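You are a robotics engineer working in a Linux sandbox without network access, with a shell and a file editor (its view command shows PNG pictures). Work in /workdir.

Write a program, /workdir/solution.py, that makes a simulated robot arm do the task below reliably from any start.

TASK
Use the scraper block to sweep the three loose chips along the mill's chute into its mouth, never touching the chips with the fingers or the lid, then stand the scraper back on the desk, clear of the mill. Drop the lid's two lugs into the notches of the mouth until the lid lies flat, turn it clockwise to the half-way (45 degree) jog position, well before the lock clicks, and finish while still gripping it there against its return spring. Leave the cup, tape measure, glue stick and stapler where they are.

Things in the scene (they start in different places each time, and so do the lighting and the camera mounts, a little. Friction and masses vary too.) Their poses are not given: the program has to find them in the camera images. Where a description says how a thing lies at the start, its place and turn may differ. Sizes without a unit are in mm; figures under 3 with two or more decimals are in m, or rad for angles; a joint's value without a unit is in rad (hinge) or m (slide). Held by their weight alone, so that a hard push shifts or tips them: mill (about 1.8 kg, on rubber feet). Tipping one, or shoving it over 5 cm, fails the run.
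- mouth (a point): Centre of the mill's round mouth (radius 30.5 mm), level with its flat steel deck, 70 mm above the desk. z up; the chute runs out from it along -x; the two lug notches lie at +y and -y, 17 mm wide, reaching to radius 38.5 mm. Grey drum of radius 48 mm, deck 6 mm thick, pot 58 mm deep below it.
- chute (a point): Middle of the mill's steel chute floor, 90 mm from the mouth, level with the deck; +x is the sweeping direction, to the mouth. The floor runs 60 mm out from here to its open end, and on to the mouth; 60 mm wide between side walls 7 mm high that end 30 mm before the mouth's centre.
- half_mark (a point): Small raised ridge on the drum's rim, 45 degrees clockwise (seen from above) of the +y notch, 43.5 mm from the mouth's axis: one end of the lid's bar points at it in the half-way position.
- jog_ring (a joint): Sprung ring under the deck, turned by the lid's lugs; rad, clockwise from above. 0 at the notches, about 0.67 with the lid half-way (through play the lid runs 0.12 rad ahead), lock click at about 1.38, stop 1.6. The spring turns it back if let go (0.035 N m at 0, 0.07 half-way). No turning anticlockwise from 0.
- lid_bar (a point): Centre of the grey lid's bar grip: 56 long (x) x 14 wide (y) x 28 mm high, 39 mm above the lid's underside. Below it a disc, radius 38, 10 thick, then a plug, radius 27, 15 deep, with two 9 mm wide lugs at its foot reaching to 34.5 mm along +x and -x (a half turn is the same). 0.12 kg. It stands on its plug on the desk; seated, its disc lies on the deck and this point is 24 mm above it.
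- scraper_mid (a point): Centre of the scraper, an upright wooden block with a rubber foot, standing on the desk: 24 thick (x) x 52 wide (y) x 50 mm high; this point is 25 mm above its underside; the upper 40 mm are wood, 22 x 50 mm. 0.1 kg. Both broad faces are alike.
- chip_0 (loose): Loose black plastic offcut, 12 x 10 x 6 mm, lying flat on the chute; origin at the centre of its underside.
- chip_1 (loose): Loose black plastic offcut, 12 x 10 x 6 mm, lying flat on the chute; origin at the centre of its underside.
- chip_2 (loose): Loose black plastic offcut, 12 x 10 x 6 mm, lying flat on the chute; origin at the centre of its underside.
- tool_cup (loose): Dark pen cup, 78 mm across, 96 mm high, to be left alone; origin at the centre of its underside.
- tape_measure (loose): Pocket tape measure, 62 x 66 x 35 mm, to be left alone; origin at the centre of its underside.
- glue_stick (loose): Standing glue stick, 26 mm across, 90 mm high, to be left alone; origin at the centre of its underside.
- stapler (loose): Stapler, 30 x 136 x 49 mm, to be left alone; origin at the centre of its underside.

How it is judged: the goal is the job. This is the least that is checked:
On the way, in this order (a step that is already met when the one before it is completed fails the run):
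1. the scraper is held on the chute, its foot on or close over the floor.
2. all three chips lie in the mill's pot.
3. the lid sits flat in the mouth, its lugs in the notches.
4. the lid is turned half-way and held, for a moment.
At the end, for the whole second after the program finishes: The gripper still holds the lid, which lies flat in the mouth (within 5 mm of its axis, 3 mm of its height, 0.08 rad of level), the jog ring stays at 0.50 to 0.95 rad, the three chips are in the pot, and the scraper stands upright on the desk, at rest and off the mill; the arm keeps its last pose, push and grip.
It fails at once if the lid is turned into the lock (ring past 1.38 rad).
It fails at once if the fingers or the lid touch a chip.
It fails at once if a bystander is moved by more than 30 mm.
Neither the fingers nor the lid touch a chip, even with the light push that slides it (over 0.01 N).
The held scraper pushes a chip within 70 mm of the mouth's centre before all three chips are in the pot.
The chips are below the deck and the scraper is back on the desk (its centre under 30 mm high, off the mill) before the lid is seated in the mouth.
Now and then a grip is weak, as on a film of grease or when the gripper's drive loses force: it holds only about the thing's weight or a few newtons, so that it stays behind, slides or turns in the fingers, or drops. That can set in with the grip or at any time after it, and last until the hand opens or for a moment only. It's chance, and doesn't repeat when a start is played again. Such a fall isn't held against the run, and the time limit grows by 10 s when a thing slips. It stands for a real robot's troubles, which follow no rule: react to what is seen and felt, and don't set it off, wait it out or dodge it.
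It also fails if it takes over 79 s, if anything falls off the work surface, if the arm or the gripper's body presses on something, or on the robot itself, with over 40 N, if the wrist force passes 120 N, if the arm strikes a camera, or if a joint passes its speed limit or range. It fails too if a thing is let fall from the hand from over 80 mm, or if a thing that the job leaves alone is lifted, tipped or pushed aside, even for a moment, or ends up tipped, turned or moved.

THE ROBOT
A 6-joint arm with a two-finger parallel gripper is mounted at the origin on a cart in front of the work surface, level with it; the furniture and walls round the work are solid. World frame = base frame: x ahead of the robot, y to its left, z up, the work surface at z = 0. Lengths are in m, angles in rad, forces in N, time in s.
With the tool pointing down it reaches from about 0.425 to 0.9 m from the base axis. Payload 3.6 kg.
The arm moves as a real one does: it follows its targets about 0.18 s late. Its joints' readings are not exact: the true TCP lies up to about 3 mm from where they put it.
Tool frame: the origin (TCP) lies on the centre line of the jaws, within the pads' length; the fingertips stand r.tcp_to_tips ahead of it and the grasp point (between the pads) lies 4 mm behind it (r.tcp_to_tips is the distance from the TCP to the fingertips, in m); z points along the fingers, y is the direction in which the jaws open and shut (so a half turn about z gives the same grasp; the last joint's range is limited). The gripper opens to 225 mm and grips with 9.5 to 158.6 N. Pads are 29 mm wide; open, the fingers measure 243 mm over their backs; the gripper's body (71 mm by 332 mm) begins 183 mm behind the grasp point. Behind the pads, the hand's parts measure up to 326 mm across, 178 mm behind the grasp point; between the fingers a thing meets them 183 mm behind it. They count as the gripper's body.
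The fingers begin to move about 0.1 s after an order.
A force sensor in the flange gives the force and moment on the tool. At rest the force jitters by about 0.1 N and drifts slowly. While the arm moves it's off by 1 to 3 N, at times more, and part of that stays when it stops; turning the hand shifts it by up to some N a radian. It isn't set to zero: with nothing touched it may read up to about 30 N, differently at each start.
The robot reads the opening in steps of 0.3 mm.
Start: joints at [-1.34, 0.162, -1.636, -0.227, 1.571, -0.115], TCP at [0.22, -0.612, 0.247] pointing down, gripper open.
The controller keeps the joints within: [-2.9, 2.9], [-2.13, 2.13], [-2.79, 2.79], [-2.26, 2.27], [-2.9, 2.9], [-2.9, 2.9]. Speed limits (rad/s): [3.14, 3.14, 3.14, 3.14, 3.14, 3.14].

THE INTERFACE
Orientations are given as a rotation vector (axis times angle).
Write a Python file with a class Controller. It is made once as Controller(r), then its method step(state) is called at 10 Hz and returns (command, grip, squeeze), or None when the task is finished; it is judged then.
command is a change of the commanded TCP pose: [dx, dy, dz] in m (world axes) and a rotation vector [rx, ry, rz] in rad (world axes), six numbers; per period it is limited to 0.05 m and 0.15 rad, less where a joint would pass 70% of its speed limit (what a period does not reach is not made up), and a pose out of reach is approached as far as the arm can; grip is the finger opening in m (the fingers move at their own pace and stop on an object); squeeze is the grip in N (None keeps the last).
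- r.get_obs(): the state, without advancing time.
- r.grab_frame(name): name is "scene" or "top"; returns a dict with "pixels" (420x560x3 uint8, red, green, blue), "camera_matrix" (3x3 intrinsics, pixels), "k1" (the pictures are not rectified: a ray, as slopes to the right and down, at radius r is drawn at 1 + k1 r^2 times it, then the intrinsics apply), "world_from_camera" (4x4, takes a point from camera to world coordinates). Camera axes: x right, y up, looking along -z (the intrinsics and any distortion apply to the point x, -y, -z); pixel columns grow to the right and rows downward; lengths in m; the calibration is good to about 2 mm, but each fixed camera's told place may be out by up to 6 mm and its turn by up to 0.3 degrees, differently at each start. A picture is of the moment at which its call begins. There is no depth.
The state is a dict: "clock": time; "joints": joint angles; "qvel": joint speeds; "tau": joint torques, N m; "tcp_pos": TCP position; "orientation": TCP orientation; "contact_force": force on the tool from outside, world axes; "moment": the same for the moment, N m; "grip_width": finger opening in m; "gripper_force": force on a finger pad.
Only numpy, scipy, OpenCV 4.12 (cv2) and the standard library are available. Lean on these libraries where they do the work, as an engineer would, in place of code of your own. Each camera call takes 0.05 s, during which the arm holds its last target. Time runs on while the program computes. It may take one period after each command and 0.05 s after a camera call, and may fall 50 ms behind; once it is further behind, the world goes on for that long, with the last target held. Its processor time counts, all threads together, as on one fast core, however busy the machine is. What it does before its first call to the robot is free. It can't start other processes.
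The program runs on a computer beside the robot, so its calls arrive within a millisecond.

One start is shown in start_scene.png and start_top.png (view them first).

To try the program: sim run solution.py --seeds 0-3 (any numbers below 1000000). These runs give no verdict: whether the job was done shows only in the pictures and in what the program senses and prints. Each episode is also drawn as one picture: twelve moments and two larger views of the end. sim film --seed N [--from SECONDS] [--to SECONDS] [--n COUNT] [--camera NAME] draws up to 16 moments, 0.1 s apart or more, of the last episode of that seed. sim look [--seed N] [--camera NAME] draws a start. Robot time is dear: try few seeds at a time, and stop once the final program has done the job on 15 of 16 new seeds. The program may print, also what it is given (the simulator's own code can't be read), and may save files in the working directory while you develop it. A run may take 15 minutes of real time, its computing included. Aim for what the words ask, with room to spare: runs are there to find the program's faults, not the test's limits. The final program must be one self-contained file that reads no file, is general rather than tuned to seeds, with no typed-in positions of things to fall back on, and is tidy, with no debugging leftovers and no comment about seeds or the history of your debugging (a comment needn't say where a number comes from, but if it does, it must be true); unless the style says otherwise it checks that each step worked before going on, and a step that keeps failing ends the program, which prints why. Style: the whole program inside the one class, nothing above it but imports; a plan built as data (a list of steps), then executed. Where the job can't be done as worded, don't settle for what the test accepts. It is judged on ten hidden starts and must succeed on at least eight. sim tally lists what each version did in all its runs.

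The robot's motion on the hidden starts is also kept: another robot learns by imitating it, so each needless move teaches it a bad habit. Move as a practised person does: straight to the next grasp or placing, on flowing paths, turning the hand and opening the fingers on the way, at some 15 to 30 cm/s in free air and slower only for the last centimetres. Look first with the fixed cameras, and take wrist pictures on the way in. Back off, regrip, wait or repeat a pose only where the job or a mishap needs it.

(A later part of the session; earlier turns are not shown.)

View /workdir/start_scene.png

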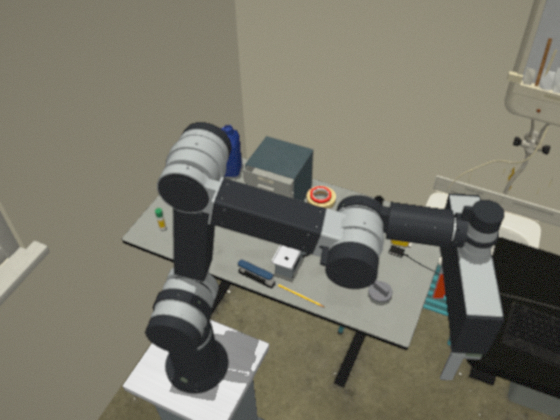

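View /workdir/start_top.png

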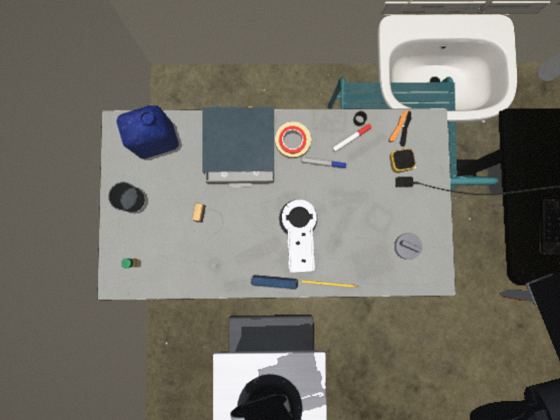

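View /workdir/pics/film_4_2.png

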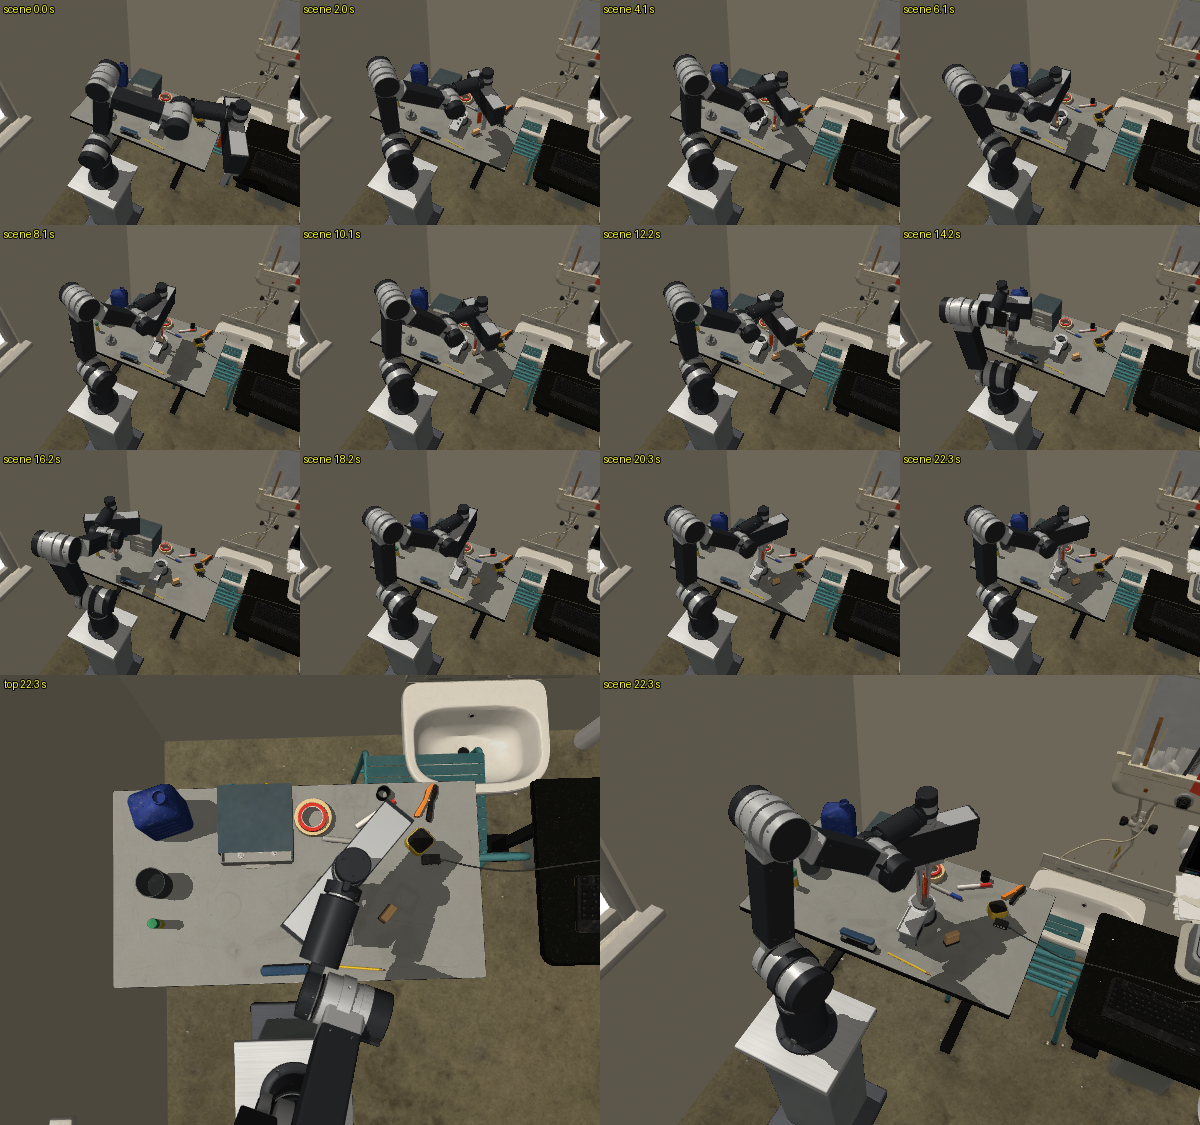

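```bash
cd /workdir/dev; cat > dyn.py <<'E'
import pickle,sys,numpy as np
np.set_printoptions(precision=1,suppress=True,linewidth=220,floatmode='fixed')
def ik(p):
    x,y,z,yaw=p;d=.07484;r=np.sqrt(x*x+y*y-d*d);q1=np.arctan2(y,x)-np.arctan2(d,r)
    a=r-.2409;b=z+.37978-.2799;l2,l3=.4294,.34454
    e=np.arccos((a*a+b*b-l2*l2-l3*l3)/(2*l2*l3));q2=np.arctan2(a,b)-np.arctan2(l3*np.sin(e),l2+l3*np.cos(e))
    return np.array([q1,q2,-e,np.pi/2-q2-e,np.pi/2,q1-yaw])
d=pickle.load(open(f'runs/r{sys.argv[1]}.pkl','rb'));L=d['log']
t=np.array([l['clock'] for l in L]);qc=np.array([ik(l['sent']) for l in L]);q=np.array([l['joints'] for l in L]);v=np.array([l['qvel'] for l in L])
# command as continuous signal
T=np.arange(0,t[-1],.005);kn=np.c_[t,t+.1].ravel()+np.tile([1e-4,0],len(t));val=np.stack([np.vstack([q[:1],qc[:-1]]),qc],1).reshape(-1,6)
U=np.array([np.interp(T,kn,val[:,j]) for j in range(6)]).T
from scipy.signal import lfilter
from scipy.optimize import least_squares
def sim(p,j):
    u=U[:,j]-U[0,j];a=np.exp(-.005/p[1]);u=lfilter([1-a],[1,-a],u);return np.interp(t-p[0],T,u)+U[0,j]
for j in(0,1,2,3,5):
    s=least_squares(lambda p:sim(p,j)-q[:,j],[.08,.1],loss='soft_l1',f_scale=.001);print(j,s.x*1000,np.std(s.fun)*1000)
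    if j==5:p=s.x
E=np.array([q[:,j]-sim(p,j) for j in range(6)]).T*1000
for i in range(len(t)):
    if float(sys.argv[2])<t[i]<float(sys.argv[3]): print(f'{t[i]:.2f}',E[i],'v',(v[i]*1000).astype(int))
E
python3 dyn.py 0 11 19
```

```text
0 [ 64.1 118.9] 2.2229605883541526
1 [ 77.1 110.4] 2.5365366908444322
2 [ 76.6 122.7] 2.987114763414222
3 [ 73.2 110.5] 4.260658123695335
5 [ 68.0 110.0] 3.539600459909098
11.02 [-0.1 -2.1  1.7  1.5  0.2  0.2] v [0 0 0 0 0 0]
11.12 [-0.1 -0.3  0.9 -1.1  0.2  0.2] v [1 0 0 0 0 0]
11.27 [-0.1  1.3  0.2 -3.5  0.1  0.3] v [0 0 0 0 0 0]
11.37 [-0.1  1.7  0.0 -4.0  0.1  0.2] v [ 0  1 -4  0  3  1]
11.47 [-0.1  2.4 -0.3 -3.6  0.2  0.2] v [ 0  0  0 65 -1  0]
11.57 [-0.1  3.9 -3.6 -0.5  0.1  0.2] v [   0 -124    0  195    0   -2]
11.67 [-0.1  2.4 -4.8  2.0  0.1  0.2] v [   0 -237  129  338    0    0]
11.77 [-0.1  1.1 -3.7  2.5  0.2  0.3] v [   1 -323  188  508    0   -1]
11.87 [-0.3  0.6 -3.6  2.5  0.1  0.3] v [   1 -378  225  593   -2  -23]
11.97 [-3.3 -0.0 -3.3  2.4  0.1 -0.6] v [  28 -380  168  536   -1  -38]
12.07 [-5.0 -0.4 -3.2  2.1  0.1 -0.7] v [ 131 -366   43  403    0  -85]
12.17 [-5.3 -0.4 -0.1  2.5  0.1 -0.9] v [ 234 -351   -3  250    1 -128]
12.27 [-5.1 -0.7  5.2  1.0  0.1 -1.0] v [ 332 -340 -211  114   -1 -156]
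12.37 [-4.7 -0.6  5.2  1.2  0.2 -1.1] v [ 400 -324 -280   50    1 -160]
12.47 [-4.1 -0.5  4.7  0.9  0.1 -1.3] v [ 440 -303 -278   26   -1 -141]
12.57 [-3.7 -0.4  4.3  0.7  0.2 -1.3] v [ 470 -283 -255   27   -1 -123]
12.67 [-3.4 -0.3  4.3  0.5  0.2 -1.2] v [ 499 -254 -223   32    0  -97]
12.77 [-3.1 -0.2  4.3  0.5  0.1 -1.2] v [ 523 -225 -190   35   -1  -73]
12.87 [-3.0 -0.1  4.4  0.5  0.1 -1.0] v [ 547 -190 -154   33   -1  -51]
12.97 [-2.8  0.1  4.6  0.5  0.1 -0.9] v [ 568 -150 -121   32    0  -29]
13.07 [-2.7  0.2  4.8  0.5  0.1 -0.8] v [ 584 -109  -85   27    0  -13]
13.17 [-2.6  0.5  4.9  0.5  0.1 -0.8] v [599 -66 -50  16   0  -2]
13.27 [-2.5  0.7  5.1  0.5  0.1 -1.6] v [611 -18 -15   6  -1   0]
13.37 [-2.5  0.2  4.7  0.6  0.2 -3.1] v [615   0  -1   0   1   0]
13.47 [-2.4 -4.1  1.4  1.7  0.1 -5.1] v [619  26  -1   0  -1   0]
13.57 [-2.4 -6.0 -3.4  4.0  0.1 -7.0] v [612 105  69  -2  -1   0]
13.72 [-11.8 -11.4  -4.6  12.4   0.6  -8.8] v [416 136  57 -62   0   0]
13.82 [-11.1 -10.6  -4.7  11.5   0.6  -9.2] v [ 380  221    2 -225    0    0]
13.92 [-7.2 -7.8 -0.6  9.0  0.7 -9.2] v [ 290  300    1 -384    0    0]
14.02 [-5.9 -6.6  4.3  6.5  0.7 -9.1] v [ 163  355 -167 -536    0    1]
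14.12 [-5.4 -5.8  4.5  6.4  0.7 -9.1] v [  65  388 -238 -620    0    0]
14.22 [-5.7 -5.6  4.2  6.4  0.7 -9.1] v [  23  365 -219 -579    0    0]
14.32 [-6.0 -5.4  3.8  6.4  0.7 -9.2] v [   6  288 -162 -447   -1    0]
14.42 [-6.3 -5.7  3.8  6.7  0.7 -9.2] v [   3  199 -106 -304    0    0]
14.52 [-5.7 -5.2  3.2  5.5  0.7 -7.1] v [  16  124  -69 -191   -1   36]
14.62 [-4.1 -4.0  2.1  3.9  0.7 -4.7] v [ 16  55 -33 -79   0  18]
14.72 [-2.6 -3.1  1.4  3.1  0.7 -3.2] v [ 12  24 -13 -29   1  12]
14.82 [-1.5 -2.6  1.1  2.8  0.6 -2.2] v [  9  12  -7 -13   0   9]
14.97 [-0.7 -2.1  0.8  2.5  0.7 -1.4] v [ 2  3 -2 -5 -4  3]
15.07 [-0.6 -1.9  0.6  2.4  0.6 -1.1] v [ 0  2  0 -4  5  1]
15.17 [-0.4 -1.8  0.6  2.3  0.7 -0.9] v [ 1  1  0 -2  0  1]
15.27 [-0.5 -1.1  0.3  1.0  0.6 -0.7] v [ 0  0  0  0 -1  0]
15.37 [-0.5  3.2 -4.1 -3.6  0.6 -0.6] v [   0 -135    4  251   -1    1]
15.47 [-0.4  3.3 -7.0  0.3  0.6 -0.6] v [   0 -279  147  432    0    0]
15.57 [-0.4  2.8 -6.6  0.8  0.7 -0.6] v [   0 -394  244  635    0    0]
15.67 [-0.5  2.5 -6.3  1.1  0.6 -0.6] v [   0 -452  325  773    1    0]
15.77 [ 0.2  2.1 -5.9  1.2  0.7  1.0] v [   0 -424  346  761    1    0]
15.87 [ 3.2  1.8 -5.6  1.1  0.7  6.9] v [-107 -341  300  634    0 -348]
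15.97 [ 4.0  1.9 -5.5  0.7  0.7  5.5] v [-251 -245  220  461    0 -678]
16.07 [ 3.7  2.4 -5.6 -0.0  0.7  3.9] v [ -397  -139   128   268     0 -1056]
16.17 [ 3.3  2.9 -5.7 -0.5  0.6  2.8] v [ -512   -45    63   113     0 -1353]
16.27 [ 2.7  3.2 -6.2 -1.0  0.7  1.5] v [ -563     1    52    35     0 -1494]
16.37 [ 2.1 -0.8 -6.5 -1.5  0.7  0.5] v [ -571    30    78     0     0 -1538]
16.47 [ 1.8 -2.7 -6.3 -0.8  0.7 -0.2] v [ -563   110   101    -1     0 -1545]
16.57 [ 1.7 -2.7 -6.3  1.3  0.7 -0.6] v [ -547   157   133     1     1 -1533]
16.67 [ 1.7 -2.6 -6.2  3.8  0.6 -0.6] v [ -529   197   170    -1     0 -1515]
16.77 [ 1.8 -2.3 -6.0  6.1  0.6 -0.7] v [ -506   232   203   -22    -1 -1494]
16.87 [ 1.9 -1.9 -5.7  5.9  0.6 -0.6] v [ -481   261   243   -19     0 -1470]
16.97 [ 2.1 -1.7 -5.5  5.9  0.7 -0.4] v [ -458   288   278    -9     0 -1446]
17.07 [ 2.5 -1.6 -5.5  5.7  0.7  0.6] v [ -407   295   282   -18     1 -1325]
17.17 [ 2.8 -1.5 -5.4  5.5  0.6  1.6] v [ -316   270   221   -50    -1 -1063]
17.27 [ 3.1 -1.5 -5.5  5.2  0.6  2.7] v [-216  226  129 -101    0 -740]
17.37 [ 3.5 -1.7 -5.9  5.0  0.6  4.2] v [-117  177   14 -165    0 -402]
17.47 [ 3.6 -1.5 -2.6  5.0  0.6  3.7] v [ -53  139    0 -219    0 -192]
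17.57 [ 2.7 -1.2  3.8  2.5  0.7  2.1] v [ -28  109  -52 -210   -1  -76]
17.67 [ 1.7 -0.8  3.8  1.8  0.6  1.4] v [ -17   88  -85 -156   -2  -33]
17.77 [ 0.8 -0.3  2.5  1.6  0.6  0.9] v [ -10   62  -66 -120    1  -15]
17.87 [ 0.2 -0.2  1.7  1.3  0.6  0.5] v [ -7  42 -47 -87   1  -6]
17.97 [-0.2 -0.2  1.4  1.2  0.6  0.2] v [ -4  36 -38 -72  -2  -3]
18.07 [-0.3 -0.3  1.2  1.2  0.7  0.1] v [ -2  36 -36 -69   0  -1]
18.17 [-0.4 -0.4  1.1  1.2  0.6 -0.1] v [ -2  34 -34 -65   0  -2]
18.27 [-0.4 -0.4  1.0  1.2  0.6 -0.2] v [  1  35 -31 -65  -1  -1]
18.37 [-0.5 -0.3  0.9  1.2  0.6 -0.3] v [  1  34 -32 -64   1  -1]
18.47 [-0.5 -0.4  0.9  1.2  0.6 -0.3] v [  0  35 -31 -65   0   0]
18.57 [-0.4 -0.4  0.9  1.2  0.6 -0.3] v [  0  33 -31 -64   0  -1]
18.67 [-0.5 -0.3  0.9  1.2  0.6 -0.4] v [ -1  37 -28 -65   0  -1]
18.77 [-0.5 -0.4  0.9  1.3  0.6 -0.4] v [  0  33 -27 -61   0   1]
18.87 [-0.4 -0.9  1.7  0.3  0.6 -0.4] v [  0  18 -10 -61   0   0]
18.97 [-0.4 -1.8  2.7 -0.1  0.6 -0.4] v [ 0 -1  0 -1  0  0]
```

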